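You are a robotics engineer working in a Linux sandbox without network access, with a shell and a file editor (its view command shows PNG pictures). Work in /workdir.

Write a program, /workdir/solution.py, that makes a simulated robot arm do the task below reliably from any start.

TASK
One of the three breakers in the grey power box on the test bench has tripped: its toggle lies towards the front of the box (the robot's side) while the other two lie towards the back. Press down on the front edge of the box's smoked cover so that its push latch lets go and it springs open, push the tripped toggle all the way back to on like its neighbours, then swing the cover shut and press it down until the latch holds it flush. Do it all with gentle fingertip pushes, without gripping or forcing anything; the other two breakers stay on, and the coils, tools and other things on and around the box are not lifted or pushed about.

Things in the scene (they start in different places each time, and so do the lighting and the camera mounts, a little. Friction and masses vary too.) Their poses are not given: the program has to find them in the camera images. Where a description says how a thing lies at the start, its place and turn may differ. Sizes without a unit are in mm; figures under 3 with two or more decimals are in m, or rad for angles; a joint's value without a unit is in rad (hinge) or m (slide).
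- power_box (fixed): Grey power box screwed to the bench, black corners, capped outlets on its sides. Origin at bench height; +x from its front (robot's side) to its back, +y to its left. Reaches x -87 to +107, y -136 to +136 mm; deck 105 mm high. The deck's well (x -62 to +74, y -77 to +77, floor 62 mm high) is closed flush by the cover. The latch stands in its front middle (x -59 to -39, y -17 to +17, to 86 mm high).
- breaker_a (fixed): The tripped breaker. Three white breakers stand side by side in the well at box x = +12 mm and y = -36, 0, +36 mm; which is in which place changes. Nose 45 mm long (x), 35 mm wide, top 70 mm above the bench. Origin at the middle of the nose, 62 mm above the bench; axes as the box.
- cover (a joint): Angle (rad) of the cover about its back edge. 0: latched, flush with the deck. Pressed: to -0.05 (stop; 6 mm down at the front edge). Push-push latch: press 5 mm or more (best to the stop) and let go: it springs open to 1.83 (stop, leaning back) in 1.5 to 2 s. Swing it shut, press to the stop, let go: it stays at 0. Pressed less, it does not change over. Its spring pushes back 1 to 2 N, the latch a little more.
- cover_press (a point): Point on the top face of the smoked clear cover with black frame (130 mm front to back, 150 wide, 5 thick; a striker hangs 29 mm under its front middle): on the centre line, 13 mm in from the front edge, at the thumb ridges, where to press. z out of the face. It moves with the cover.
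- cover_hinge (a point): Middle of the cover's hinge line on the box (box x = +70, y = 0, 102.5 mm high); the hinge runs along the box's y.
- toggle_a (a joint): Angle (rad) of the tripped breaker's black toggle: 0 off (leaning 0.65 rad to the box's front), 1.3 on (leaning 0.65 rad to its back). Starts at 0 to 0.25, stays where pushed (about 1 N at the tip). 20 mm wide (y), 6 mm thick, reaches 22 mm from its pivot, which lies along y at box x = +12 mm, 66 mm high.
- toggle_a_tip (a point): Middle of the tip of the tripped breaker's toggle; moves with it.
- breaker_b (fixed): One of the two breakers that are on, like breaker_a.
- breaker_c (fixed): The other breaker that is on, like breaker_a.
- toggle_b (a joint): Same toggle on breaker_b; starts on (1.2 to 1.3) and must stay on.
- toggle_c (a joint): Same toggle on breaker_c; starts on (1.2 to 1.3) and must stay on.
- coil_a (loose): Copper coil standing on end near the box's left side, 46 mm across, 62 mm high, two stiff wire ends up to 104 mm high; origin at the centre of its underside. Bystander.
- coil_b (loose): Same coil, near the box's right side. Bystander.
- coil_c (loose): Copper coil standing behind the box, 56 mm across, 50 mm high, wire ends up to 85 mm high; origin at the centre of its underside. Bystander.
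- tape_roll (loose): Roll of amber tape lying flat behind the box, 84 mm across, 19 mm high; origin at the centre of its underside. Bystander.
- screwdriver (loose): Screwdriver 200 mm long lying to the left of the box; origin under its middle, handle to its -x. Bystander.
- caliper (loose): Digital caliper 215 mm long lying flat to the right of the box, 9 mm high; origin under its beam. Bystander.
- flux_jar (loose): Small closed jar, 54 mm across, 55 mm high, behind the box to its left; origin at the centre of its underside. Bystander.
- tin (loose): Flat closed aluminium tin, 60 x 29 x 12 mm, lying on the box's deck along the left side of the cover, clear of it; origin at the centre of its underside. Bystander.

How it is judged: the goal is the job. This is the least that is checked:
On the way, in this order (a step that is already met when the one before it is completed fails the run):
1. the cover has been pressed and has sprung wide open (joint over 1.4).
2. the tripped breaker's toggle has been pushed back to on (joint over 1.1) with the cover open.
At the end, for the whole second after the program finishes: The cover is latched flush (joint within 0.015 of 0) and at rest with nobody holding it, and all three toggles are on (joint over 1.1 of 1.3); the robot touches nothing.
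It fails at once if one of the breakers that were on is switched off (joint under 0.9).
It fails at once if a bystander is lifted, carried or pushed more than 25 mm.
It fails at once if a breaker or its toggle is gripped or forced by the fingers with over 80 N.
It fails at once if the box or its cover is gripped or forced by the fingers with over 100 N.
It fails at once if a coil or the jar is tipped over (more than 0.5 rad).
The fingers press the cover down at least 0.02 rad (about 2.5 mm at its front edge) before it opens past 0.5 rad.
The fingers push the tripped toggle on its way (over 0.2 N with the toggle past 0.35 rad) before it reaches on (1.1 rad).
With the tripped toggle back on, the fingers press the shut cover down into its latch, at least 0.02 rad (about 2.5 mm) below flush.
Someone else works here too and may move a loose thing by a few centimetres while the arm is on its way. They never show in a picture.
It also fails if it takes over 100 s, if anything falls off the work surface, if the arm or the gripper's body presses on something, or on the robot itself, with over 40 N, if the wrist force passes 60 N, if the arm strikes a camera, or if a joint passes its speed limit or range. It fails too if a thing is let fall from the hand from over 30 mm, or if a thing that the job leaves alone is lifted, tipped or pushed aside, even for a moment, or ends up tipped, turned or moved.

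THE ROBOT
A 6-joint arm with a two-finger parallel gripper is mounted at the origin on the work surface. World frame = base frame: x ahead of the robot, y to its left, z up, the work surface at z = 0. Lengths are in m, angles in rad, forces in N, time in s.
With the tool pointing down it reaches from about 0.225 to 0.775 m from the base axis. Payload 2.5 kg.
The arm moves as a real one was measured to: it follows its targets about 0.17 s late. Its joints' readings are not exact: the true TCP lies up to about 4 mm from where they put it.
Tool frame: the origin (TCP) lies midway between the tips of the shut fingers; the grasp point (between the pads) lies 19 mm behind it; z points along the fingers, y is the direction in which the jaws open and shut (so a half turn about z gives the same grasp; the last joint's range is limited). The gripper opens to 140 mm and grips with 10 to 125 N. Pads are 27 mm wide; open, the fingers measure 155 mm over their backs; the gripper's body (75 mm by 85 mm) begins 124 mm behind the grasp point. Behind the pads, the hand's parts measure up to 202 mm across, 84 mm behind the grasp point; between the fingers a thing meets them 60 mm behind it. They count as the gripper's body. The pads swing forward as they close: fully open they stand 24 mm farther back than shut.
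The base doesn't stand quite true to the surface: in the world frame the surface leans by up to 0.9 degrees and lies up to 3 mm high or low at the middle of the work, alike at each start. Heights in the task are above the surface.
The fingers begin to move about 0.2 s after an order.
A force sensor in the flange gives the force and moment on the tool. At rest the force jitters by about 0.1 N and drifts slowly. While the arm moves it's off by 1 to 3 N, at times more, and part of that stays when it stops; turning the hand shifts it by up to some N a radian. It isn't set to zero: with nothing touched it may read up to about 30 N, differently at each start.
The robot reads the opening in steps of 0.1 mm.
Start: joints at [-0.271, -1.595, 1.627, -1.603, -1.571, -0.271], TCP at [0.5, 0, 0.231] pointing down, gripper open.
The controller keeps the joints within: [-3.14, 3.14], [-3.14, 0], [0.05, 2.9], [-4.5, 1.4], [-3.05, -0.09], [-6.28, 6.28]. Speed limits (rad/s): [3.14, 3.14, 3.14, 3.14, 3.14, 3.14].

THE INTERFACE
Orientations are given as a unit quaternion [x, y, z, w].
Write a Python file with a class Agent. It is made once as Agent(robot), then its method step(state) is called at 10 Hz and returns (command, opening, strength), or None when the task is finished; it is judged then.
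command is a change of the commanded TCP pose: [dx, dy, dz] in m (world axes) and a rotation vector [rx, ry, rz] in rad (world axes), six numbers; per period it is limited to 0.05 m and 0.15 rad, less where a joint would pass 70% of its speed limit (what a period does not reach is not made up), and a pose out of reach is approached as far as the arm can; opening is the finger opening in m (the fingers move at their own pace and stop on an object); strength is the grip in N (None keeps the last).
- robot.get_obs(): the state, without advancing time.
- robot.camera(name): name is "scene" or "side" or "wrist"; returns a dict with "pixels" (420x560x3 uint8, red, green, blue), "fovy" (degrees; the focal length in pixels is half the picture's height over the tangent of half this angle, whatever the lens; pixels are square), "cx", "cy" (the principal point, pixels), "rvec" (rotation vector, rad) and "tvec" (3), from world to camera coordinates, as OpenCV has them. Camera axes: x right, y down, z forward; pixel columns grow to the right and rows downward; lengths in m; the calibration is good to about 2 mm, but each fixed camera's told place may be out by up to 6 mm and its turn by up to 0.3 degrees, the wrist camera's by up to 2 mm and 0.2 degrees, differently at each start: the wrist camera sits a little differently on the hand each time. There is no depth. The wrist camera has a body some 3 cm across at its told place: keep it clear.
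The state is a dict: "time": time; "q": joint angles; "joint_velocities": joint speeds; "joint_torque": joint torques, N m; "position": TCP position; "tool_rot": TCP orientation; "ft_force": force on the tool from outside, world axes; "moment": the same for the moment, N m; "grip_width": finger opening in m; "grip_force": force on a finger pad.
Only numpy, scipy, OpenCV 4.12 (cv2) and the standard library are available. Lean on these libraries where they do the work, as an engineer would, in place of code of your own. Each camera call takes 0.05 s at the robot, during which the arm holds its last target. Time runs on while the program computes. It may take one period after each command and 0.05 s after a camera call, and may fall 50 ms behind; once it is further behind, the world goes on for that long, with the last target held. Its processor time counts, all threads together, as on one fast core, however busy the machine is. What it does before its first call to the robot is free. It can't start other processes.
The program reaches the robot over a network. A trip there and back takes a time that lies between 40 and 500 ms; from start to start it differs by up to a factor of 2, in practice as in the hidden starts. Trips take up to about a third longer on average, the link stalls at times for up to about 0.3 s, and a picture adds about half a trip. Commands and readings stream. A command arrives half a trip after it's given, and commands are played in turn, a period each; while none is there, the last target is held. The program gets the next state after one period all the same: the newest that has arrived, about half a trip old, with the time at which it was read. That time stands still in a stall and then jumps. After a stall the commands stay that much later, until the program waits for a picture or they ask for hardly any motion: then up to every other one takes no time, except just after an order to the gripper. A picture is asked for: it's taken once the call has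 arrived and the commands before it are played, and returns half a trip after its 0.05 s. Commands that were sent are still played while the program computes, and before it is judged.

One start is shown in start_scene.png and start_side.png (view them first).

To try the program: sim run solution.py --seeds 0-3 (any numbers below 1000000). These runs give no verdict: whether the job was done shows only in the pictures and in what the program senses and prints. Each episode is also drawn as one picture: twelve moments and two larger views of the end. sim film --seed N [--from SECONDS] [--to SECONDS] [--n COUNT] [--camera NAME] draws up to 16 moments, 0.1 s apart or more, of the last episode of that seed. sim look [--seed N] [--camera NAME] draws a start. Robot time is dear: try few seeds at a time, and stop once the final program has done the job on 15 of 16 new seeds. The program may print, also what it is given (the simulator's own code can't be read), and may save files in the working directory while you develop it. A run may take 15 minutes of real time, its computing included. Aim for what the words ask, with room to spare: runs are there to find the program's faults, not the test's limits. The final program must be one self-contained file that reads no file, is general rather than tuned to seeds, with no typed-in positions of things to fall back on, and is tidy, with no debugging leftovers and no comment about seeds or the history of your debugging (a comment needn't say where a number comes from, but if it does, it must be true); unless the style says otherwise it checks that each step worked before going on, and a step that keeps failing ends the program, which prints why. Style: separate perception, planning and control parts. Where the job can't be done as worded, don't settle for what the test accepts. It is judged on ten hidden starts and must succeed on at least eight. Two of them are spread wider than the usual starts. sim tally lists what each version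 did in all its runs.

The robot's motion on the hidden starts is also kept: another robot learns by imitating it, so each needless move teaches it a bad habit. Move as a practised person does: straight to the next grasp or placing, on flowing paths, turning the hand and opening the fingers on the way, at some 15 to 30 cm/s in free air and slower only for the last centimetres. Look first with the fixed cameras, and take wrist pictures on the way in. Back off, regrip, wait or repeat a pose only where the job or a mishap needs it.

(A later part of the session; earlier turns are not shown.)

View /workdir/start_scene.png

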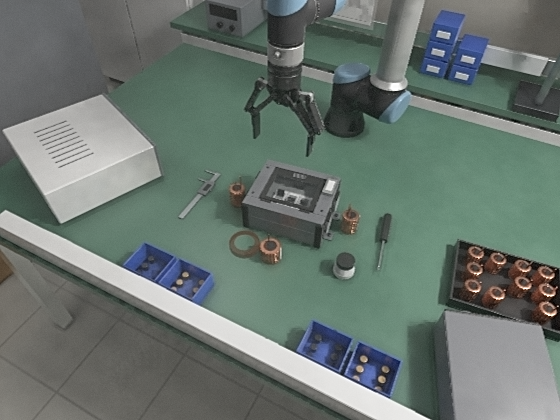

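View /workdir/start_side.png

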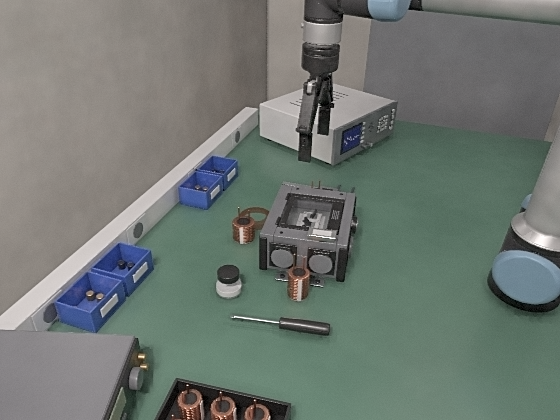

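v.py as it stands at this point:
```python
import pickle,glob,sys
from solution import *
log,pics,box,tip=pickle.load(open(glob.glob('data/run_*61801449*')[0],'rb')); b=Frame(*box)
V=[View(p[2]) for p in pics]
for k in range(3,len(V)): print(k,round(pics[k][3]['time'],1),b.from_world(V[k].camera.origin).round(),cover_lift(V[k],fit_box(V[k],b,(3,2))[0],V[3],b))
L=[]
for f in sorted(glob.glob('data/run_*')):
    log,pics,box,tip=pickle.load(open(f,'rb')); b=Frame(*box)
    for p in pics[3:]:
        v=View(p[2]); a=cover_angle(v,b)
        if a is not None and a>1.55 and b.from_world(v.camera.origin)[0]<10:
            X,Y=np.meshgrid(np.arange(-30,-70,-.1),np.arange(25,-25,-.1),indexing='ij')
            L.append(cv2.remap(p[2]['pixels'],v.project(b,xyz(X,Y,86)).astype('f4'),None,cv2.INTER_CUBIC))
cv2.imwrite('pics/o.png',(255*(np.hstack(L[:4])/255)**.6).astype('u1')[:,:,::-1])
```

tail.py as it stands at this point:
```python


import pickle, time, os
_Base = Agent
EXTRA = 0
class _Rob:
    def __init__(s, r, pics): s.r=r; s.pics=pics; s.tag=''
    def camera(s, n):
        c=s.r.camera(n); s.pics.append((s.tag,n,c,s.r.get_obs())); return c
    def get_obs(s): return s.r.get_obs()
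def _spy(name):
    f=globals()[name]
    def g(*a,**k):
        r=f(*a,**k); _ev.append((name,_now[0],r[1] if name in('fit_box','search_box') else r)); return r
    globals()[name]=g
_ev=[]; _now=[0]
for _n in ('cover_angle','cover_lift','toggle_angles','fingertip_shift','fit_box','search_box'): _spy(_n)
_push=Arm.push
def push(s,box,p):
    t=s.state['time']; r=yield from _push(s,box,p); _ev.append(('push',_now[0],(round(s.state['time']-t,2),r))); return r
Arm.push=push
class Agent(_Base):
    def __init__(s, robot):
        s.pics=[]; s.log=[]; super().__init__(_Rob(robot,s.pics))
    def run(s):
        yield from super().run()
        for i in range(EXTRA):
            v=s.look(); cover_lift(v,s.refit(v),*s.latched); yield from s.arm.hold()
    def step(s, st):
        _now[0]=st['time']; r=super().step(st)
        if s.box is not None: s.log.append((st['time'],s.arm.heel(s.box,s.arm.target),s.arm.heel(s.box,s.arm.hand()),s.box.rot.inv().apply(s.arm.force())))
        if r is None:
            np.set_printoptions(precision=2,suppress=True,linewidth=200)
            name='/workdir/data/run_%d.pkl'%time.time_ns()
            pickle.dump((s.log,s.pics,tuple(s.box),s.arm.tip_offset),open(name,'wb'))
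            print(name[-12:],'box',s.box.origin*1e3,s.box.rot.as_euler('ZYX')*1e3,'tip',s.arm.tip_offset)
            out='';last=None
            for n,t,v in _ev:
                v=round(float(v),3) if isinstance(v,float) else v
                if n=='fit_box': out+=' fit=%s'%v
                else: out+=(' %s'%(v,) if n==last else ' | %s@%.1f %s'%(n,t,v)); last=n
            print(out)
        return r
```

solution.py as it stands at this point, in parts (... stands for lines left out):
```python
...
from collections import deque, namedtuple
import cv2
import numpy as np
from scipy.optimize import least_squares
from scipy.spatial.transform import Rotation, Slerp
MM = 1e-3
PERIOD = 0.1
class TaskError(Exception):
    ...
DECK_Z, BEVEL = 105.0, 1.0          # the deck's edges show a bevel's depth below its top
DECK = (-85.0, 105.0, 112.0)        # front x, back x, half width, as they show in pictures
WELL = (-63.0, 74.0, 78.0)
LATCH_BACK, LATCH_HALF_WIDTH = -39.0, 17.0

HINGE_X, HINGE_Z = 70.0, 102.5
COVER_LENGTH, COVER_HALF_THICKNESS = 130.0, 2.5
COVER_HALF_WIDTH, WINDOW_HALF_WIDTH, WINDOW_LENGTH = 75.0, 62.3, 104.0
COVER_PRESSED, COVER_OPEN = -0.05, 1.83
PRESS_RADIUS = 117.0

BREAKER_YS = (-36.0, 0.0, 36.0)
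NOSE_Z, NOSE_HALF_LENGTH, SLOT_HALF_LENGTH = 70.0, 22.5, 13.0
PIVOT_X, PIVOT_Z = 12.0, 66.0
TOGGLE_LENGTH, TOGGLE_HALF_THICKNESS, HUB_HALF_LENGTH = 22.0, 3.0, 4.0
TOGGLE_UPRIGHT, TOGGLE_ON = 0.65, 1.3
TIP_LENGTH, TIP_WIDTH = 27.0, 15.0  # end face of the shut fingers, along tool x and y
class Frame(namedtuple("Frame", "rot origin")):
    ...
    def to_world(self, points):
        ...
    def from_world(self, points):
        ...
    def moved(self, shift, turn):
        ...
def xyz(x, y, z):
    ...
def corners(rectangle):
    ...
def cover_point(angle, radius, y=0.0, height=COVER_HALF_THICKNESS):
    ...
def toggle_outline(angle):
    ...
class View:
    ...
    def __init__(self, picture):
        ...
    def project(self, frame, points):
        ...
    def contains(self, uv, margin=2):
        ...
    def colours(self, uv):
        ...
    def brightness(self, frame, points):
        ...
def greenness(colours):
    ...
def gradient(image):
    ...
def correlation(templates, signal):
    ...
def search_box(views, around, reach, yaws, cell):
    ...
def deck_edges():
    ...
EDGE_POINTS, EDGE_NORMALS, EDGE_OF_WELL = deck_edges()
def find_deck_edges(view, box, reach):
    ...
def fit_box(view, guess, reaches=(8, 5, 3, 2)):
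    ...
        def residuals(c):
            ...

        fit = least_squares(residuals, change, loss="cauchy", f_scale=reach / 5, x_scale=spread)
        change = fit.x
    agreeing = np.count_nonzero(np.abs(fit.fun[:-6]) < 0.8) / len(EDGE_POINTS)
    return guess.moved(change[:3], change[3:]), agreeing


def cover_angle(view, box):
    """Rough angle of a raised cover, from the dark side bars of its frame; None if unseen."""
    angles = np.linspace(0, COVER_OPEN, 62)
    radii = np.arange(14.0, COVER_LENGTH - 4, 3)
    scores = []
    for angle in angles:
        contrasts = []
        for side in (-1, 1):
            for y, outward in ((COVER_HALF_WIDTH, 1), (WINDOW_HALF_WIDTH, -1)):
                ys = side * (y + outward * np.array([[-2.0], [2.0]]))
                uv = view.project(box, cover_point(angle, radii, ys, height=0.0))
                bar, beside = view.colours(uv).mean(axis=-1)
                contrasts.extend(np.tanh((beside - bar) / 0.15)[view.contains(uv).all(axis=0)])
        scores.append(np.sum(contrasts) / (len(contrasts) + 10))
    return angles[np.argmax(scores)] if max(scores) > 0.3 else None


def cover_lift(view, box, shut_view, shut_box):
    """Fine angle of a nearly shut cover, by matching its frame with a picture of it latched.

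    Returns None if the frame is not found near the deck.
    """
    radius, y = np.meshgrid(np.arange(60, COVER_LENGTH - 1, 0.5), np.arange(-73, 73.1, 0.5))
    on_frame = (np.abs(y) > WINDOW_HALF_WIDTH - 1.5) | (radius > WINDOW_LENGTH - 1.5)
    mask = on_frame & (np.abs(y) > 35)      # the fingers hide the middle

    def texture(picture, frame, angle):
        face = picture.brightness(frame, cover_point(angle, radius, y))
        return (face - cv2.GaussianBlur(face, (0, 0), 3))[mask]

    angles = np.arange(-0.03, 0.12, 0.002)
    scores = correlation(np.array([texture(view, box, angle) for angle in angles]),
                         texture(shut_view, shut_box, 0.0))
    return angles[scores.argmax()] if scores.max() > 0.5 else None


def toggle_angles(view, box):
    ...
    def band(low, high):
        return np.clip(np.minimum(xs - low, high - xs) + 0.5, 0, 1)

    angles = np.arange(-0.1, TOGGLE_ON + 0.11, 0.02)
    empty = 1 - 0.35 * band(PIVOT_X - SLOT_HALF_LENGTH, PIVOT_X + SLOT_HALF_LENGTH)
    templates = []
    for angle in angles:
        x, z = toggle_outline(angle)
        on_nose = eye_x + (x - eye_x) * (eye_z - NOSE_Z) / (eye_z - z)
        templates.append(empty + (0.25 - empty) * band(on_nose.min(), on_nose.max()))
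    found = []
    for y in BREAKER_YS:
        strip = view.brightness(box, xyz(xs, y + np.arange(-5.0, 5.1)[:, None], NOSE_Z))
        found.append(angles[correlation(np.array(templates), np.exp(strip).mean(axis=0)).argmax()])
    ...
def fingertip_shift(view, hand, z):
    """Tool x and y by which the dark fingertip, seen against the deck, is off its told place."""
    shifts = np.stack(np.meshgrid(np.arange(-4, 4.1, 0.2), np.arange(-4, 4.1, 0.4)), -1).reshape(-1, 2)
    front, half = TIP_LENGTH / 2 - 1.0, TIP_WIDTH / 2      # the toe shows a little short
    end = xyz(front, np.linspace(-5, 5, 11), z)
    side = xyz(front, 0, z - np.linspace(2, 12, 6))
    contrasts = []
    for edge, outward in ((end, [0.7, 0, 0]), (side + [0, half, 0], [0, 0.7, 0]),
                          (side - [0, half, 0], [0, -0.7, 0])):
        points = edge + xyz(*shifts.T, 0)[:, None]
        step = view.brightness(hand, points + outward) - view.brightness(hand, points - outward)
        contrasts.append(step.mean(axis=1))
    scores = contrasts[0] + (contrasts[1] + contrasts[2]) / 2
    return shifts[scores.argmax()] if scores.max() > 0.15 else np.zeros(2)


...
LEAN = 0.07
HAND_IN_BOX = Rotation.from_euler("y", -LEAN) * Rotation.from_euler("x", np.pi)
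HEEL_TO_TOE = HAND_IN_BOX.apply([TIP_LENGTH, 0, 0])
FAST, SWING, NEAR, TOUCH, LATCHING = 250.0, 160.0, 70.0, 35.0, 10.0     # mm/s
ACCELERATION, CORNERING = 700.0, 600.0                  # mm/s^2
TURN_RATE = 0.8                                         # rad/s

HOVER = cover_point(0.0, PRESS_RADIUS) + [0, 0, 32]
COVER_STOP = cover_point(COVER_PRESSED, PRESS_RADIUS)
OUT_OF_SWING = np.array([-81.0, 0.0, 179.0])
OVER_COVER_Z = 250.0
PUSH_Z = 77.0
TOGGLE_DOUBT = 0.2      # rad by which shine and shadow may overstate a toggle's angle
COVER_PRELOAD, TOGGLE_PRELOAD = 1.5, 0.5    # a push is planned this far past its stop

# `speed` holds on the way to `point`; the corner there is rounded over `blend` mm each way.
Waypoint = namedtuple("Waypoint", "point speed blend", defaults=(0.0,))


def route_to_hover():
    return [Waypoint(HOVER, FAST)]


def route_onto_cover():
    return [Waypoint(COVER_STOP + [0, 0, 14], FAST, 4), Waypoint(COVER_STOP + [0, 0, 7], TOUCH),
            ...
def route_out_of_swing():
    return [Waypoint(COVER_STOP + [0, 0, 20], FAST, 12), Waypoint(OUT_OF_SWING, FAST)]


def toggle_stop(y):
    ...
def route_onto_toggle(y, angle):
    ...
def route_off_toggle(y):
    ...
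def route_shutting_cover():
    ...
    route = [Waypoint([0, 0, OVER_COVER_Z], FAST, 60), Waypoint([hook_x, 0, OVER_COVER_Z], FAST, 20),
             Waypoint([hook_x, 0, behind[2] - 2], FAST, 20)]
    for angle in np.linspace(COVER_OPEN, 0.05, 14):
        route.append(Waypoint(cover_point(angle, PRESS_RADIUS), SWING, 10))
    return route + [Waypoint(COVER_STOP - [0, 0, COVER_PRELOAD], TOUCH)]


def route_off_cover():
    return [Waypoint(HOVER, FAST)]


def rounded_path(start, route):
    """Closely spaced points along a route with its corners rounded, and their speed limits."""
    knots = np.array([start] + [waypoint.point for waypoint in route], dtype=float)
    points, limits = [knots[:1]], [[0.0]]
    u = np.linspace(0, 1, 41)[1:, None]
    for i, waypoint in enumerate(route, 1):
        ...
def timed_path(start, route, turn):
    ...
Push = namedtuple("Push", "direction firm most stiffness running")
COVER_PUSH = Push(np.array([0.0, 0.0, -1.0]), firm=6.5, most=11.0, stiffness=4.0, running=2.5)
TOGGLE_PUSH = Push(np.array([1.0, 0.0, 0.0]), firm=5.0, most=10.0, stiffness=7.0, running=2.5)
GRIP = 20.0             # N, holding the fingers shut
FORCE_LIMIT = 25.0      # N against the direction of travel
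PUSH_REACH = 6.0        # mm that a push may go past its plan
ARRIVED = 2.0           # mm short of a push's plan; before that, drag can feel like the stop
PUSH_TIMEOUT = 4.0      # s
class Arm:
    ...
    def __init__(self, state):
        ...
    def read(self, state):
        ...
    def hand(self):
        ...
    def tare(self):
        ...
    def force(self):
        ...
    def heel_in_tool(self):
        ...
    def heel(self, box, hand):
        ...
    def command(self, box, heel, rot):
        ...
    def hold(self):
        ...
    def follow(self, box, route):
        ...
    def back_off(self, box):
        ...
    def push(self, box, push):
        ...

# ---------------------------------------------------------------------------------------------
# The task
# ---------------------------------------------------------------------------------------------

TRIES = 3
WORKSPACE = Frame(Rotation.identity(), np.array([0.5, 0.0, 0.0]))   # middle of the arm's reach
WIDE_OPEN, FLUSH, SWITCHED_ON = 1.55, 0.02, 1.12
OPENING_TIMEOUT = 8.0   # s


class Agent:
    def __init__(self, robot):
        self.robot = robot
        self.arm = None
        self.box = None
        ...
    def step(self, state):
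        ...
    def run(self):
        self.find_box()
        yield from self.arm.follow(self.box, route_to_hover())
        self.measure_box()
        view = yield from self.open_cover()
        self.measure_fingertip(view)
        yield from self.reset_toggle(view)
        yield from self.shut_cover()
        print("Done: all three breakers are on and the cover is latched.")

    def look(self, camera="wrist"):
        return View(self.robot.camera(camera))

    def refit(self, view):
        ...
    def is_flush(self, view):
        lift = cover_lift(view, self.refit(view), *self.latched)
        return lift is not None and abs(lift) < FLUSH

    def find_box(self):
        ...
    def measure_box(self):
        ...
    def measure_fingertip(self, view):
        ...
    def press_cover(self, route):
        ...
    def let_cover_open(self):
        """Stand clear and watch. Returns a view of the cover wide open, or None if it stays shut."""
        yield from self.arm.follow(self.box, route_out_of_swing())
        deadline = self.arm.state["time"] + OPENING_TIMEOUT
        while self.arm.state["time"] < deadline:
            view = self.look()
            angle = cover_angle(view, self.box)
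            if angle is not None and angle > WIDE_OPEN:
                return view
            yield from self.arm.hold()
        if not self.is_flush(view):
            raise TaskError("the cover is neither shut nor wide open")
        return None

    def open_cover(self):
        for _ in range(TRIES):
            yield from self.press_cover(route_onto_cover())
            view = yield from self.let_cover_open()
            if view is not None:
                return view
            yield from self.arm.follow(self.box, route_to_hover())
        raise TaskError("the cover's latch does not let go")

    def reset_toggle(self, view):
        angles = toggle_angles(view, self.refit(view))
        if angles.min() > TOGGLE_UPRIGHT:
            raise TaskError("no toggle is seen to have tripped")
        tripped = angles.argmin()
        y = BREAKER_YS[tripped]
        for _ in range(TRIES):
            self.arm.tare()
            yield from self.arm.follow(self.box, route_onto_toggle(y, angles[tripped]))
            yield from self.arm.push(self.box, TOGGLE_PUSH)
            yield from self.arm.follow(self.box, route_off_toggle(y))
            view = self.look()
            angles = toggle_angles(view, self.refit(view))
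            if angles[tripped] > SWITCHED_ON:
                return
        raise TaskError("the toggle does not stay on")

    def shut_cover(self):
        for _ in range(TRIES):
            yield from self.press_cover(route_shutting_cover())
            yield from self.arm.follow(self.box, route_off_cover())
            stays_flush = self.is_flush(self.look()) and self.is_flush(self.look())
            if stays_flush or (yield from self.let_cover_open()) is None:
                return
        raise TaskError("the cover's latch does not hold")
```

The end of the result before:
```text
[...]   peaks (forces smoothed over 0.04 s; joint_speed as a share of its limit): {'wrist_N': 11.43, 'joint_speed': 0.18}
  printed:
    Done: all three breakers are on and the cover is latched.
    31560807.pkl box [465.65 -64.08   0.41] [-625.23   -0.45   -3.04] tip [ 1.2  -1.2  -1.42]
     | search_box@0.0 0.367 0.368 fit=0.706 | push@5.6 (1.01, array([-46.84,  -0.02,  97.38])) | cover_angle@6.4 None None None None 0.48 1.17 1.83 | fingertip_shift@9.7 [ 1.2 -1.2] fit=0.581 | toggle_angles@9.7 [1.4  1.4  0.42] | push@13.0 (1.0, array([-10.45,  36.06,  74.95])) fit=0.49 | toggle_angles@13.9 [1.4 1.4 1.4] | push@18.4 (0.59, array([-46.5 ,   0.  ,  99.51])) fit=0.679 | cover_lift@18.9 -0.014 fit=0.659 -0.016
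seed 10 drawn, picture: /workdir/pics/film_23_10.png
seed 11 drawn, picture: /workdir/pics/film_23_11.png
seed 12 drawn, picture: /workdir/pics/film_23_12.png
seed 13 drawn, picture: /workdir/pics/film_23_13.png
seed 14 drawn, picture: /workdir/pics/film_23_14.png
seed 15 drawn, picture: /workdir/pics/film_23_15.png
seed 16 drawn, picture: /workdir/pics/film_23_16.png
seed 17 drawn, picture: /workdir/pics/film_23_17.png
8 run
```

```bash
cd /workdir; cat > prec.py <<'E'
import pickle,glob,sys
from solution import *
from scipy.optimize import minimize
np.set_printoptions(precision=1,suppress=True,linewidth=220)
def hp(v,b,P):
    a=v.brightness(b,P); return a-cv2.GaussianBlur(a,(0,0),4)
def align(v0,b0,v,b):
    X,Y=np.meshgrid(np.arange(-90,100,.5),np.arange(-118,118,.5)); P=xyz(X,Y,105)
    m=((abs(Y)>76.5)&(abs(Y)<114)&(X>-87)&(X<78)&((Y<0)|(abs(Y)>200)))|((X>74)&(X<90)&(abs(Y)<76))|((X<-62)&(X>-87)&(abs(Y)>60)&(abs(Y)<114))|((Y>76.5)&(Y<79))
    t=hp(v0,b0,P)[m]
    sc=np.array([1,1,1,.005,.005,.005])
    o=least_squares(lambda c:np.r_[hp(v,b.moved((c[:3]-10)*sc[:3],(c[3:]-10)*sc[3:]),P)[m]-t,.1*(c-10)],np.full(6,10.),diff_step=.02,loss='soft_l1',f_scale=.03,max_nfev=12)
    c=(o.x-10)*sc; return b.moved(c[:3],c[3:])
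def seam(v,b):
    ys=[]
    for y0 in (-62,62):
        y=np.arange(y0-3,y0+3,.02); p=np.exp(v.brightness(b,xyz(np.arange(-57,-37,.5)[:,None],y[None],105))).mean(0)
        p=cv2.GaussianBlur(p[None],(0,0),10)[0]; ys.append(y[p.argmin()])
    return ys[1]-ys[0]
def lift(v,b,v0,b0):
    r,y=np.meshgrid(np.arange(60,131,.5),np.arange(-76,76.1,.5))
    m=((abs(y)>61)|(r>103))&(abs(y)>35)&(abs(y)<74)&(r<129.5)
    t=hp(v0,b0,cover_point(0,r,y))[m]; A=np.arange(-.025,.01,.0005)
    return A[np.argmax([correlation(hp(v,b,cover_point(a,r,y))[m][None],t)[0] for a in A])]
for f in sorted(glob.glob('data/run_*'))[int(sys.argv[1]):]:
    log,pics,box,tip=pickle.load(open(f,'rb')); b0=Frame(*box); v0=View(pics[3][2]); out=[]
    for p in pics[-2:]:
        v=View(p[2]); b=fit_box(v,b0,(3,2))[0]; ba=align(v0,b0,v,b)
        out+=[lift(v,b,v0,b0)*1e3,lift(v,ba,v0,b0)*1e3,seam(v,ba)]
    print(f[-12:],round(seam(v0,b0),2),np.array(out),b0.from_world(v0.camera.origin),b0.from_world(v.camera.origin))
E
python3 prec.py -8
```

View /workdir/pics/film_23_16.png

```text
46764671.pkl 124.26 [-11.5 -12.  123.6 -10.  -12.5 123.6] [ 34.4 -14.9 378.8] [ 30.6 -13.4 368.1]
42107222.pkl 124.44 [ -9.   -7.  123.8 -13.   -9.  123.8] [ 36.9 -19.4 375.1] [ 29.6 -11.  366.3]
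68118270.pkl 124.3 [-11.   -9.5 123.8 -10.   -9.5 123.8] [ 37.5 -14.8 375.3] [ 29.2 -12.2 365.5]
12663395.pkl 123.86 [ -9.  -10.  123.3 -10.   -9.5 123.4] [ 39.2  -5.9 376.7] [ 31.2 -11.4 368.4]
83253405.pkl 124.12 [-14.5 -14.  123.5 -12.5 -12.  123.6] [ 35.5 -10.3 378. ] [ 30.3 -12.2 366.8]
60828903.pkl 124.4 [-14.5 -12.5 123.6 -17.5 -12.  123.7] [ 41.4  -5.6 377.1] [ 31.  -12.6 366.4]
31560807.pkl 124.1 [-11.5  -9.5 123.6 -14.5  -9.  123.5] [ 37.7  -4.4 373.6] [ 28.6 -12.2 365.4]
72736636.pkl 124.34 [-16.  -11.  123.7 -12.5 -10.5 123.7] [ 34.1 -13.3 377.5] [ 29.7 -14.2 366.8]
```

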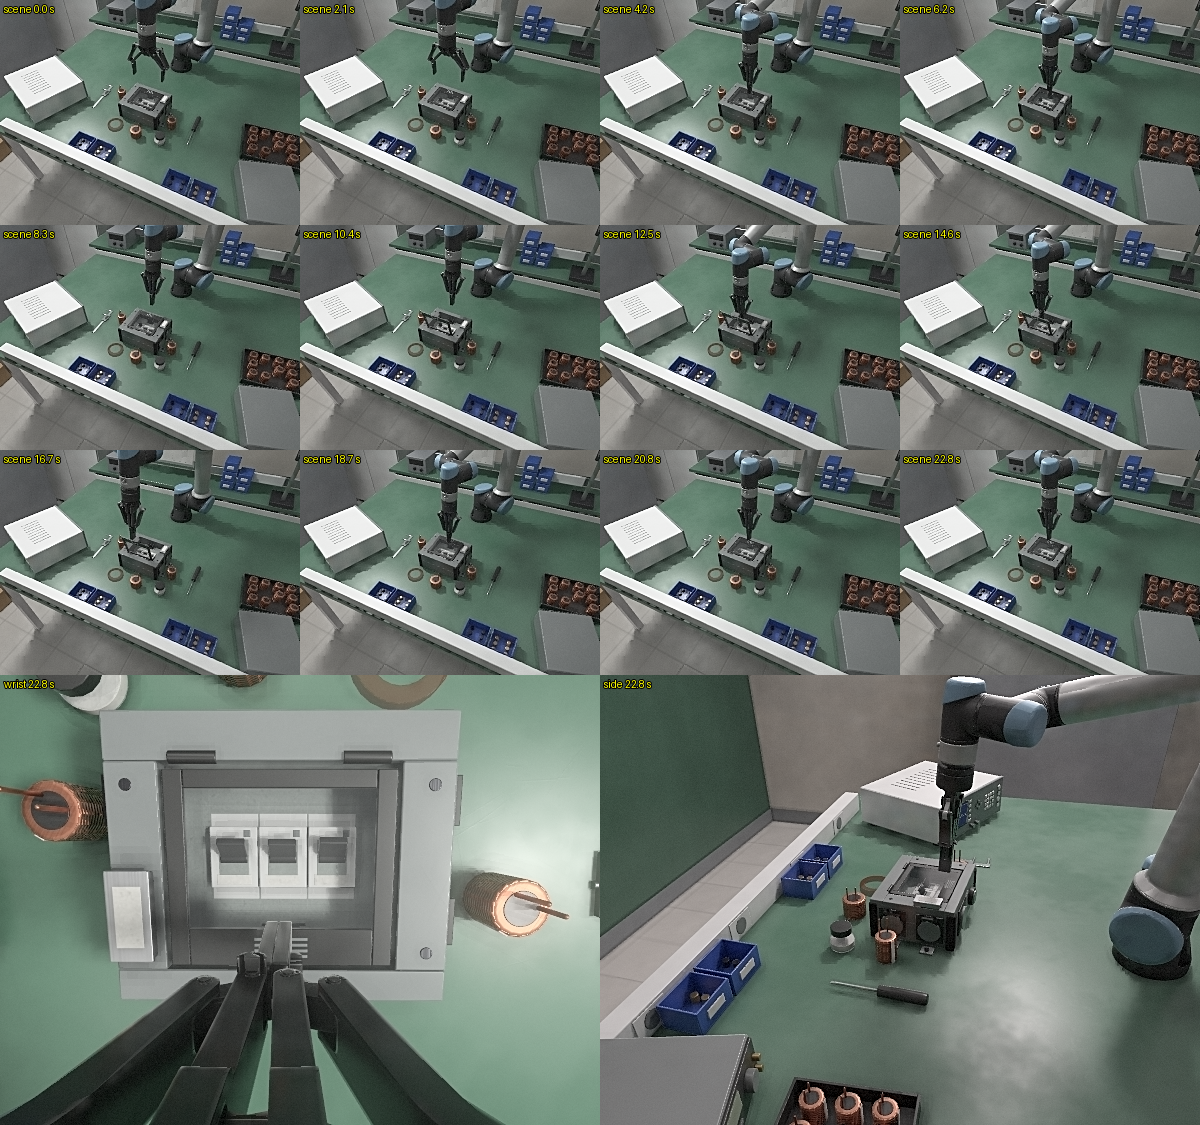

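```bash
cd /workdir; cat > mg.py <<'E'
import pickle,glob,sys,inspect
import solution
from solution import *
np.set_printoptions(precision=2,suppress=True,linewidth=220)
src=inspect.getsource(cover_angle).replace('return angles[np.argmax(scores)] if max(scores) > 0.3 else None','return angles,np.array(scores)'); exec(src)
src=inspect.getsource(fingertip_shift).replace('return shifts[scores.argmax()] if scores.max() > 0.15 else np.zeros(2)','return shifts[scores.argmax()],scores.max()'); exec(src)
L=[];T=[]
for f in sorted(glob.glob('data/run_*')):
    log,pics,box,tip=pickle.load(open(f,'rb')); b=Frame(*box); out=[]
    last=None
    for p in pics[4:]:
        v=View(p[2]); c=b.from_world(v.camera.origin)
        if c[0]<10 and c[2]>395 and not p[0]:
            A,S=cover_angle(v,b); out.append('%.2f/%.2f/%.2f'%(S[A<.6].max(),S[(A>=.6)&(A<1.55)].max(),S[A>=1.55].max())); last=p
        elif last: break
    print(f[-12:],*out[-6:])
    if last:
        v=View(last[2]); st=last[3]; print('    tip',fingertip_shift(v,Frame(Rotation.from_quat(st['tool_rot']),st['position']),tip[2])); L.append(last[2]['pixels'][:300,100:440])
L=L[-12:]
cv2.imwrite('pics/o.png',np.vstack([np.hstack(L[i:i+4]) for i in (0,4,8)])[:,:,::-1])
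E
python3 mg.py
```

View /workdir/pics/o.png

```text
66067616.pkl
54272288.pkl 0.37/0.24/0.03 0.37/0.26/0.02 0.42/0.27/0.02 0.40/0.26/0.02 0.20/0.82/0.02 0.43/0.28/0.49
    tip (array([-1.4, -0.8]), np.float32(0.6155157))
71070786.pkl 0.39/0.21/-0.00 0.32/0.21/0.03 0.31/0.23/0.01 0.36/0.29/0.02 0.28/0.49/0.02 0.48/0.19/0.82
    tip (array([ 0. , -1.2]), np.float32(0.56921566))
62697869.pkl 0.48/0.23/-0.00 0.52/0.24/0.00 0.48/0.30/-0.00 0.70/0.46/0.00 0.28/0.19/0.00 0.31/0.09/0.63
    tip (array([-2. , -0.8]), np.float32(0.5203099))
61801449.pkl 0.33/0.09/0.07 0.33/0.08/0.08 0.34/0.09/0.07 0.66/0.32/0.07 0.53/0.66/0.02 0.67/0.05/0.70
    tip (array([ 0. , -1.6]), np.float32(0.29615054))
00592963.pkl 0.34/0.08/0.07 0.34/0.08/0.08 0.35/0.09/0.08 0.58/0.23/0.07 0.39/0.82/0.04 0.67/0.06/0.74
    tip (array([ 0. , -1.6]), np.float32(0.29917437))
56563736.pkl 0.44/0.20/-0.02 0.48/0.28/-0.01 0.35/0.31/-0.02 0.22/0.65/0.01 0.34/0.07/0.68
    tip (array([ 1.2, -0.4]), np.float32(0.45480874))
46764671.pkl 0.43/0.24/-0.00 0.45/0.24/-0.01 0.40/0.27/-0.00 0.14/0.79/0.01 0.42/0.15/-0.03 0.45/0.06/0.74
    tip (array([-1. , -2.4]), np.float32(0.51845974))
42107222.pkl 0.34/0.12/0.05 0.34/0.14/0.07 0.69/0.56/0.08 0.40/0.05/0.07 0.45/0.07/0.72
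    tip (array([ 0.2, -0. ]), np.float32(0.378934))
68118270.pkl 0.27/0.13/-0.01 0.29/0.21/-0.01 0.37/0.74/0.00 0.50/0.22/0.13 0.50/0.11/0.84
    tip (array([ 0.8, -1.2]), np.float32(0.29948527))
12663395.pkl 0.34/0.07/0.07 0.33/0.07/0.08 0.30/0.70/0.06 0.56/0.03/0.71
    tip (array([-1.6, -0.4]), np.float32(0.55238676))
83253405.pkl 0.11/0.02/0.04 0.13/0.07/0.03 0.24/0.54/0.03 0.57/0.04/0.85
    tip (array([-0.6, -1.2]), np.float32(0.42266822))
60828903.pkl 0.36/0.10/-0.01 0.37/0.16/0.00 0.39/0.17/0.01 0.71/0.72/0.01 0.44/0.12/0.07 0.47/0.11/0.82
    tip (array([-1.2, -1.6]), np.float32(0.4258692))
31560807.pkl 0.26/0.24/0.02 0.24/0.23/0.00 0.26/0.24/0.00 0.73/0.51/0.00 0.35/0.63/-0.05 0.45/0.11/0.76
    tip (array([ 1.2, -1.2]), np.float32(0.54932284))
72736636.pkl 0.04/0.06/0.04 0.06/0.08/0.04 0.42/0.52/0.05 0.71/0.04/0.86
    tip (array([ 0. , -3.2]), np.float32(0.39589328))
```

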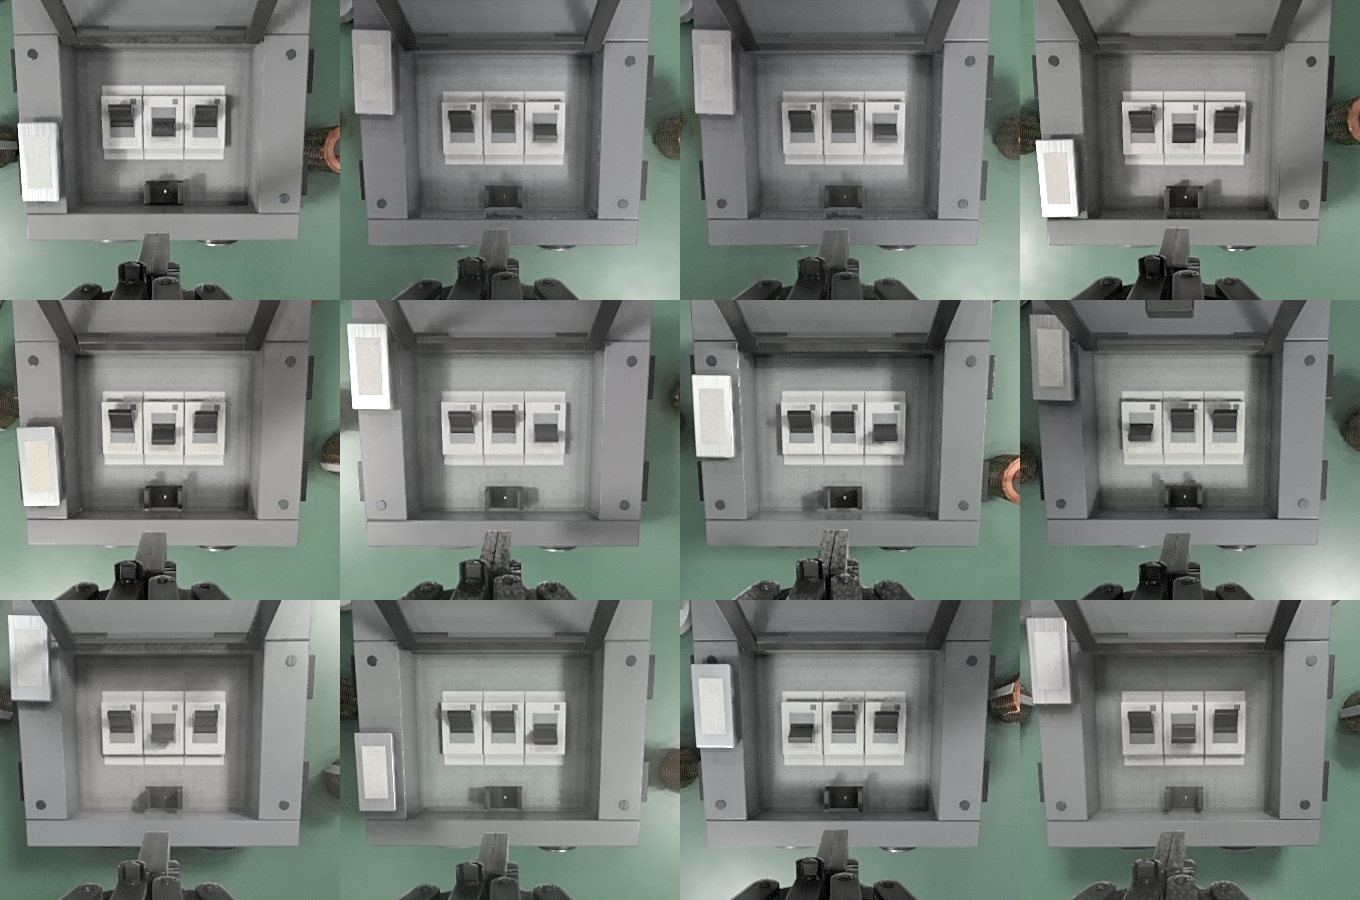

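```bash
cd /workdir; python3 - <<'E'
s=open('solution.py').read()
def rep(a,b):
    global s
    assert a in s,a
    s=s.replace(a,b)
a=s.index('def cover_angle'); b=s.index('def cover_lift')
s=s[:a]+'''def cover_is_wide_open(view, box):
    """Whether the dark side bars of the cover's frame show at or near its open stop."""
    radii = np.arange(14.0, COVER_LENGTH - 4, 3)
    scores = []
    for angle in np.linspace(COVER_WIDE, COVER_OPEN, 10):
        contrasts = []
        for side in (-1, 1):
            for y, outward in ((COVER_HALF_WIDTH, 1), (WINDOW_HALF_WIDTH, -1)):
                ys = side * (y + outward * np.array([[-2.0], [2.0]]))
                uv = view.project(box, cover_point(angle, radii, ys, height=0.0))
                bar, beside = view.colours(uv).mean(axis=-1)
                contrasts.extend(np.tanh((beside - bar) / 0.15)[view.contains(uv).all(axis=0)])
        scores.append(np.sum(contrasts) / (len(contrasts) + 10))
    return max(scores) > 0.3


'''+s[b:]
rep("COVER_PRESSED, COVER_OPEN = -0.05, 1.83","COVER_PRESSED, COVER_WIDE, COVER_OPEN = -0.05, 1.56, 1.83")
rep("angles = np.arange(-0.03, 0.12, 0.002)","angles = np.arange(COVER_PRESSED, 0.13, 0.003)")
rep("    shifts = np.stack(np.meshgrid(np.arange(-4, 4.1, 0.2), np.arange(-4, 4.1, 0.4)), -1).reshape(-1, 2)",
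    "    shifts = np.mgrid[-3:3.1:0.2, -4:4.1:0.4].reshape(2, -1).T")
rep("scores.max() > 0.15 else np.zeros(2)","scores.max() > 0.2 else np.zeros(2)")
rep("[Waypoint(COVER_STOP + [0, 0, 20], FAST, 12), Waypoint(OUT_OF_SWING, FAST)]","[Waypoint(OUT_OF_SWING, FAST)]")
rep('''def route_off_cover():
    return [Waypoint(HOVER, FAST)]


''','')
rep("route_off_cover()","route_to_hover()")
rep("TOGGLE_PRELOAD = 1.5, 0.5","TOGGLE_PRELOAD = 1.5, 0.9")
rep('''WIDE_OPEN, FLUSH, SWITCHED_ON = 1.55, 0.02, 1.12
OPENING_TIMEOUT = 8.0   # s
''','''FLUSH = (-0.025, 0.015)     # rad from where the cover lay at first; it latches again a little lower
TRIPPED, SWITCHED_ON = 0.9, 1.12
OPENING_TIMEOUT = 20.0      # s; the cover can linger in its latch before it swings
''')
rep("abs(lift) < FLUSH","FLUSH[0] < lift < FLUSH[1]")
rep('''        return View(self.robot.camera(camera))
''','''        view = View(self.robot.camera(camera))
        self.arm.read(self.robot.get_obs())
        return view
''')
a=s.index('        while self.arm.state["time"] < deadline'); b=s.index('    def open_cover')
s=s[:a]+'''        flush_in_a_row = 0
        while self.arm.state["time"] < deadline:
            view = self.look()
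            if cover_is_wide_open(view, self.box):
                return view
            flush_in_a_row = flush_in_a_row + 1 if self.is_flush(view) else 0
            if flush_in_a_row == 3:
                return None
            yield from self.arm.hold()
        raise TaskError("the cover is neither shut nor wide open")

'''+s[b:]
rep('''"""Stand clear and watch. Returns a view of the cover wide open, or None if it stays shut."""''','''"""Stand clear and watch. Returns a view of the open cover, or None if it stays shut."""''')
rep('''        if angles.min() > TOGGLE_UPRIGHT:
            raise TaskError("no toggle is seen to have tripped")
        tripped = angles.argmin()
''','''        angles = np.minimum(angles, (angles + toggle_angles(*self.latched)) / 2)
        if angles.min() > TRIPPED:
            raise TaskError("no toggle is seen to have tripped")
        tripped = angles.argmin()
''')
rep('''        angles = toggle_angles(view, self.refit(view))
        angles = np.minimum(angles, (angles + toggle_angles(*self.latched)) / 2)
''','''        angles = (toggle_angles(view, self.refit(view)) + toggle_angles(*self.latched)) / 2
''')
open('solution.py','w').write(s)
E
sed -i "s/'cover_angle'/'cover_is_wide_open'/" tail.py
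cat > tail2.py <<'E'
_cnt={'n':0}
_p2=Arm.push
def _weak(f,n,cut):
    def g(*a):
        r=f(*a)
        if not _cnt.get(n):
            _cnt[n]=1; _cnt['skip']=1
            r=[w for w in r[:-1]]+[Waypoint(r[-1].point+np.array(cut),r[-1].speed)]
        return r
    return g
route_onto_cover=_weak(route_onto_cover,'a',[0,0,6]); route_onto_toggle=_weak(route_onto_toggle,'b',[-6.5,0,0]); route_shutting_cover=_weak(route_shutting_cover,'c',[0,0,7.5])
def push(s,box,p):
    if _cnt.pop('skip',0):
        for i in range(3): yield from s.hold()
        return None
    return (yield from _p2(s,box,p))
Arm.push=push
E
cat solution.py tail.py tail2.py > dbg.py; sim run dbg.py --seeds 20,21
```

```text
seed 20: ran (29.93 s, 2.1 s of it while the program computed)
  peaks (forces smoothed over 0.04 s; joint_speed as a share of its limit): {'wrist_N': 11.6, 'joint_speed': 0.22}
  printed:
    Done: all three breakers are on and the cover is latched.
    35636828.pkl box [466.51  91.41  -1.67] [508.86  13.46  -9.68] tip [ 0.4  -0.8  -1.41]
     | search_box@0.0 0.408 0.357 fit=0.72 | cover_is_wide_open@4.9 False fit=0.713 | cover_lift@4.9 0.001 | cover_is_wide_open@5.6 False fit=0.689 | cover_lift@5.6 0.001 | cover_is_wide_open@6.3 False fit=0.703 | cover_lift@6.3 0.001 | push@9.8 (0.88, array([-46.86,  -0.06,  97.89])) | cover_is_wide_open@10.6 False fit=0.588 | cover_lift@10.6 0.109 | cover_is_wide_open@11.3 False fit=0.588 | cover_lift@11.3 0.127 | cover_is_wide_open@12.0 False fit=0.574 | cover_lift@12.0 None | cover_is_wide_open@12.7 True | fingertip_shift@12.7 [ 0.4 -0.8] fit=0.622 | toggle_angles@12.7 [1.4  0.08 1.4 ] [1.4  0.06 1.4 ] fit=0.486 [1.4 1.3 1.4] fit=0.449 | cover_lift@20.2 None | cover_is_wide_open@21.5 False fit=0.49 | cover_lift@21.5 None | cover_is_wide_open@22.1 True | push@26.9 (0.9, array([-46.53,  -0.16,  99.  ])) fit=0.662 | cover_lift@27.4 -0.011 fit=0.679 -0.014
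seed 21: ran (34.26 s, 2.58 s of it while the program computed)
  peaks (forces smoothed over 0.04 s; joint_speed as a share of its limit): {'wrist_N': 11.55, 'joint_speed': 0.33}
  printed:
    Done: all three breakers are on and the cover is latched.
    29121204.pkl box [495.53 157.13  -3.33] [-477.41    5.02   -5.01] tip [ 0.8  -0.8  -0.45]
     | search_box@0.0 0.356 0.368 fit=0.649 | cover_is_wide_open@4.7 False fit=0.615 | cover_lift@4.7 0.001 | cover_is_wide_open@5.3 False fit=0.676 | cover_lift@5.3 0.001 | cover_is_wide_open@6.0 False fit=0.659 | cover_lift@6.0 0.001 | push@9.2 (0.69, array([-46.84,   0.02,  98.76])) | cover_is_wide_open@10.0 False fit=0.537 | cover_lift@10.0 0.088 | cover_is_wide_open@10.6 False fit=0.534 | cover_lift@10.6 0.109 | cover_is_wide_open@11.2 False fit=0.49 | cover_lift@11.2 None | cover_is_wide_open@11.8 False fit=0.446 | cover_lift@11.8 None | cover_is_wide_open@12.5 False fit=0.554 | cover_lift@12.5 None | cover_is_wide_open@13.1 True | fingertip_shift@13.1 [ 0.8 -0.8] fit=0.584 | toggle_angles@13.1 [ 1.18  1.24 -0.1 ] [ 1.2   1.28 -0.1 ] fit=0.51 [1.24 1.32 0.6 ] | push@19.1 (1.0, array([-10.41,  36.  ,  74.84])) fit=0.507 | toggle_angles@20.0 [1.24 1.32 1.3 ] fit=0.422 | cover_lift@24.4 None | cover_is_wide_open@25.5 False fit=0.405 | cover_lift@25.5 None | cover_is_wide_open@26.1 False fit=0.578 | cover_lift@26.1 None | cover_is_wide_open@26.7 True | push@31.3 (0.78, array([-46.5 ,   0.08,  99.09])) fit=0.635 | cover_lift@31.8 -0.011 fit=0.709 -0.011
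seed 20 drawn, picture: /workdir/pics/film_25_20.png
seed 21 drawn, picture: /workdir/pics/film_25_21.png
2 run
```

```bash
cd /workdir; cat > tg.py <<'E'
import pickle,glob,sys
from solution import *
np.set_printoptions(precision=2,suppress=True,linewidth=220)
D=[]
for f in sorted(glob.glob('data/run_*')):
    log,pics,box,tip=pickle.load(open(f,'rb')); b=Frame(*box)
    for k,p in enumerate(pics[4:],4):
        v=View(p[2]); c=b.from_world(v.camera.origin)
        if c[0]>40 and c[2]>380 and not p[0]:
            for j in (3,k-1,k):
                v=View(pics[j][2]); D.append((f[-12:-4],j,pics[j][2],tuple(fit_box(v,b,(3,2))[0])))
pickle.dump(D,open('data/tog.pkl','wb'))
L=[]
for n,j,c,b in D[2::3]:
    v=View(c); b=Frame(*b)
    X,Y=np.meshgrid(np.arange(40,-15,-.2),np.arange(56,-56,-.2),indexing='ij')
    im=cv2.remap(c['pixels'],v.project(b,xyz(X,Y,70)).astype('f4'),None,cv2.INTER_CUBIC)
    cv2.putText(im,'%s %s'%(n,toggle_angles(v,b)),(3,18),0,.6,(255,0,0),2); L.append(im)
L+=[L[0]*0]*(-len(L)%3)
cv2.imwrite('pics/o.png',np.vstack([np.hstack(L[i:i+3]) for i in range(0,len(L),3)])[:,:,::-1])
E
python3 tg.py
```

View /workdir/pics/o.png

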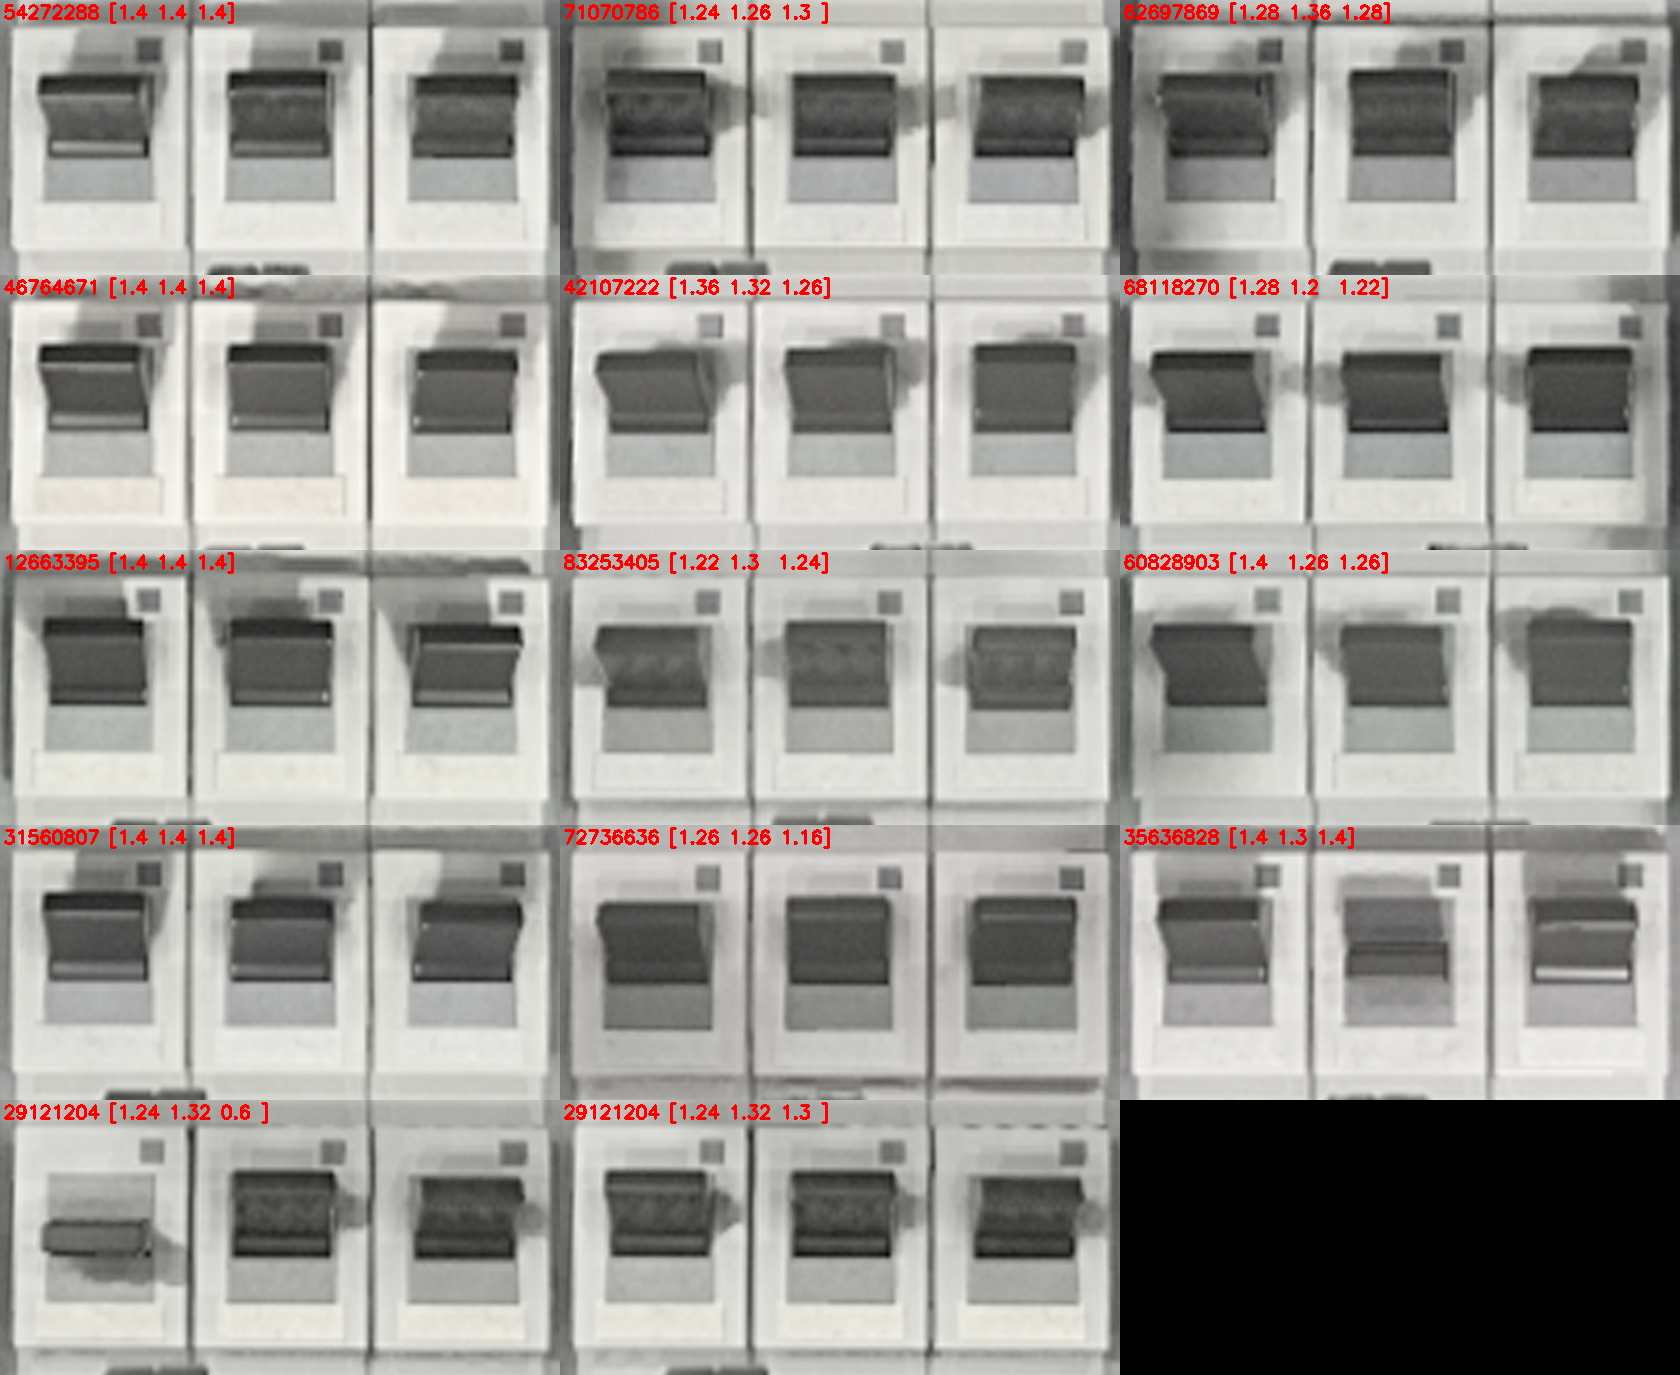

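```bash
cd /workdir; cat > tg2.py <<'E'
import pickle,inspect
from solution import *
np.set_printoptions(precision=2,suppress=True,linewidth=220,floatmode='fixed')
D=pickle.load(open('data/tog.pkl','rb'))
base=inspect.getsource(toggle_angles)
F=[toggle_angles]
old="correlation(np.array(templates), np.exp(strip).mean(axis=0))"
for new in ("correlation(np.diff(cv2.GaussianBlur(np.log(templates),(13,1),3)), np.diff(strip.mean(axis=0)))",
            "correlation(np.diff(cv2.GaussianBlur(np.log(templates),(25,1),5)), np.diff(strip.mean(axis=0)))",
            "correlation(np.log(templates), strip.mean(axis=0))"):
    exec(base.replace(old,new)); F.append(toggle_angles)
for n,j,c,b in D: print(n,'%2d'%j,*[f(View(c),Frame(*b)) for f in F])
E
python3 tg2.py
```

```text
54272288  3 [1.40 0.18 1.40] [1.22 0.20 1.24] [1.22 0.20 1.26] [1.26 0.20 1.40]
54272288  9 [1.40 0.38 1.40] [1.22 0.40 1.20] [1.22 0.66 1.22] [1.28 0.40 1.40]
54272288 10 [1.40 1.40 1.40] [1.22 1.28 1.22] [1.24 1.28 1.24] [1.40 1.40 1.40]
71070786  3 [1.22 1.26 0.12] [1.20 1.24 0.20] [1.20 1.24 0.18] [1.22 1.24 0.16]
71070786 11 [1.16 1.20 0.10] [1.14 1.18 0.14] [1.16 1.18 0.14] [1.16 1.18 0.12]
71070786 12 [1.24 1.26 1.30] [1.20 1.22 1.26] [1.20 1.24 1.28] [1.22 1.24 1.30]
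62697869  3 [1.24 0.22 1.40] [1.18 0.22 1.24] [1.20 0.22 1.26] [1.22 0.22 1.30]
62697869 12 [1.18 0.20 1.24] [1.14 0.20 1.20] [1.16 0.20 1.22] [1.16 0.20 1.22]
62697869 13 [1.28 1.36 1.28] [1.24 1.28 1.24] [1.24 1.30 1.24] [1.28 1.32 1.26]
46764671  3 [1.40 0.10 1.40] [1.20 0.12 1.30] [1.20 0.10 1.32] [1.26 0.10 1.40]
46764671 11 [1.26 0.08 1.40] [1.18 0.10 1.26] [1.20 0.10 1.28] [1.24 0.10 1.36]
46764671 12 [1.40 1.40 1.40] [1.22 1.28 1.28] [1.24 1.30 1.30] [1.30 1.40 1.40]
42107222  3 [0.24 1.26 1.24] [0.26 1.24 1.20] [0.26 1.24 1.22] [0.26 1.26 1.24]
42107222  8 [0.24 1.24 1.20] [0.24 1.22 1.18] [0.24 1.22 1.18] [0.24 1.24 1.20]
42107222  9 [1.36 1.32 1.26] [1.30 1.26 1.22] [1.30 1.28 1.24] [1.34 1.30 1.26]
68118270  3 [0.26 1.20 1.24] [0.28 1.18 1.22] [0.28 1.20 1.22] [0.28 1.20 1.22]
68118270  8 [0.14 1.14 1.18] [0.24 1.12 1.16] [0.22 1.14 1.16] [0.20 1.14 1.16]
68118270  9 [1.28 1.20 1.22] [1.26 1.18 1.20] [1.26 1.18 1.20] [1.28 1.20 1.22]
12663395  3 [1.40 1.40 0.30] [1.26 1.30 0.30] [1.26 1.30 0.30] [1.40 1.40 0.30]
12663395  7 [1.40 1.40 0.26] [1.24 1.28 0.26] [1.26 1.30 0.26] [1.40 1.40 0.28]
12663395  8 [1.40 1.40 1.40] [1.24 1.30 1.30] [1.24 1.32 1.32] [1.40 1.40 1.40]
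83253405  3 [1.22 0.02 1.22] [1.20 0.26 1.20] [1.22 0.26 1.20] [1.22 0.06 1.20]
83253405  7 [1.18 0.02 1.18] [1.16 0.12 1.16] [1.18 0.08 1.18] [1.18 0.06 1.18]
83253405  8 [1.22 1.30 1.24] [1.20 1.26 1.20] [1.22 1.26 1.20] [1.22 1.28 1.22]
60828903  3 [0.06 1.24 1.26] [0.10 1.22 1.22] [0.10 1.22 1.24] [0.08 1.24 1.24]
60828903  9 [0.06 1.18 1.20] [0.08 1.16 1.18] [0.06 1.16 1.18] [0.06 1.16 1.18]
60828903 10 [1.40 1.26 1.26] [1.30 1.22 1.24] [1.34 1.24 1.24] [1.36 1.26 1.26]
31560807  3 [1.40 1.40 0.22] [1.18 1.22 0.22] [1.20 1.22 0.22] [1.40 1.40 0.24]
31560807 10 [1.40 1.40 0.42] [1.18 1.18 0.42] [1.18 1.18 0.44] [1.26 1.40 0.42]
31560807 11 [1.40 1.40 1.40] [1.18 1.26 1.32] [1.22 1.28 1.32] [1.40 1.40 1.40]
72736636  3 [ 1.26 -0.10  1.20] [1.24 0.16 1.18] [1.26 0.14 1.18] [ 1.24 -0.10  1.18]
72736636  7 [ 1.24 -0.10  1.16] [1.22 0.16 1.16] [1.24 0.14 1.16] [1.22 0.06 1.14]
72736636  8 [1.26 1.26 1.16] [1.26 1.26 1.18] [1.26 1.26 1.20] [1.26 1.26 1.18]
35636828  3 [1.40 0.06 1.40] [1.20 0.08 1.22] [1.20 0.08 1.24] [1.40 0.08 1.40]
35636828 10 [1.40 0.08 1.40] [1.18 0.08 1.22] [1.20 0.06 1.22] [1.40 0.08 1.30]
35636828 11 [1.40 1.30 1.40] [1.24 1.24 1.24] [1.24 1.24 1.24] [1.40 1.26 1.40]
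29121204  3 [ 1.20  1.28 -0.10] [1.18 1.26 0.10] [1.18 1.26 0.08] [1.20 1.26 0.02]
29121204 12 [ 1.18  1.24 -0.10] [1.16 1.22 0.06] [1.16 1.22 0.04] [ 1.16  1.22 -0.10]
29121204 13 [1.24 1.32 0.60] [1.20 1.28 0.56] [1.20 1.28 0.58] [1.22 1.30 0.60]
29121204  3 [ 1.20  1.28 -0.10] [1.18 1.26 0.10] [1.18 1.26 0.08] [1.20 1.26 0.02]
29121204 13 [1.24 1.32 0.60] [1.20 1.28 0.56] [1.20 1.28 0.58] [1.22 1.30 0.60]
29121204 14 [1.24 1.32 1.30] [1.20 1.28 1.28] [1.20 1.28 1.30] [1.22 1.30 1.30]
```

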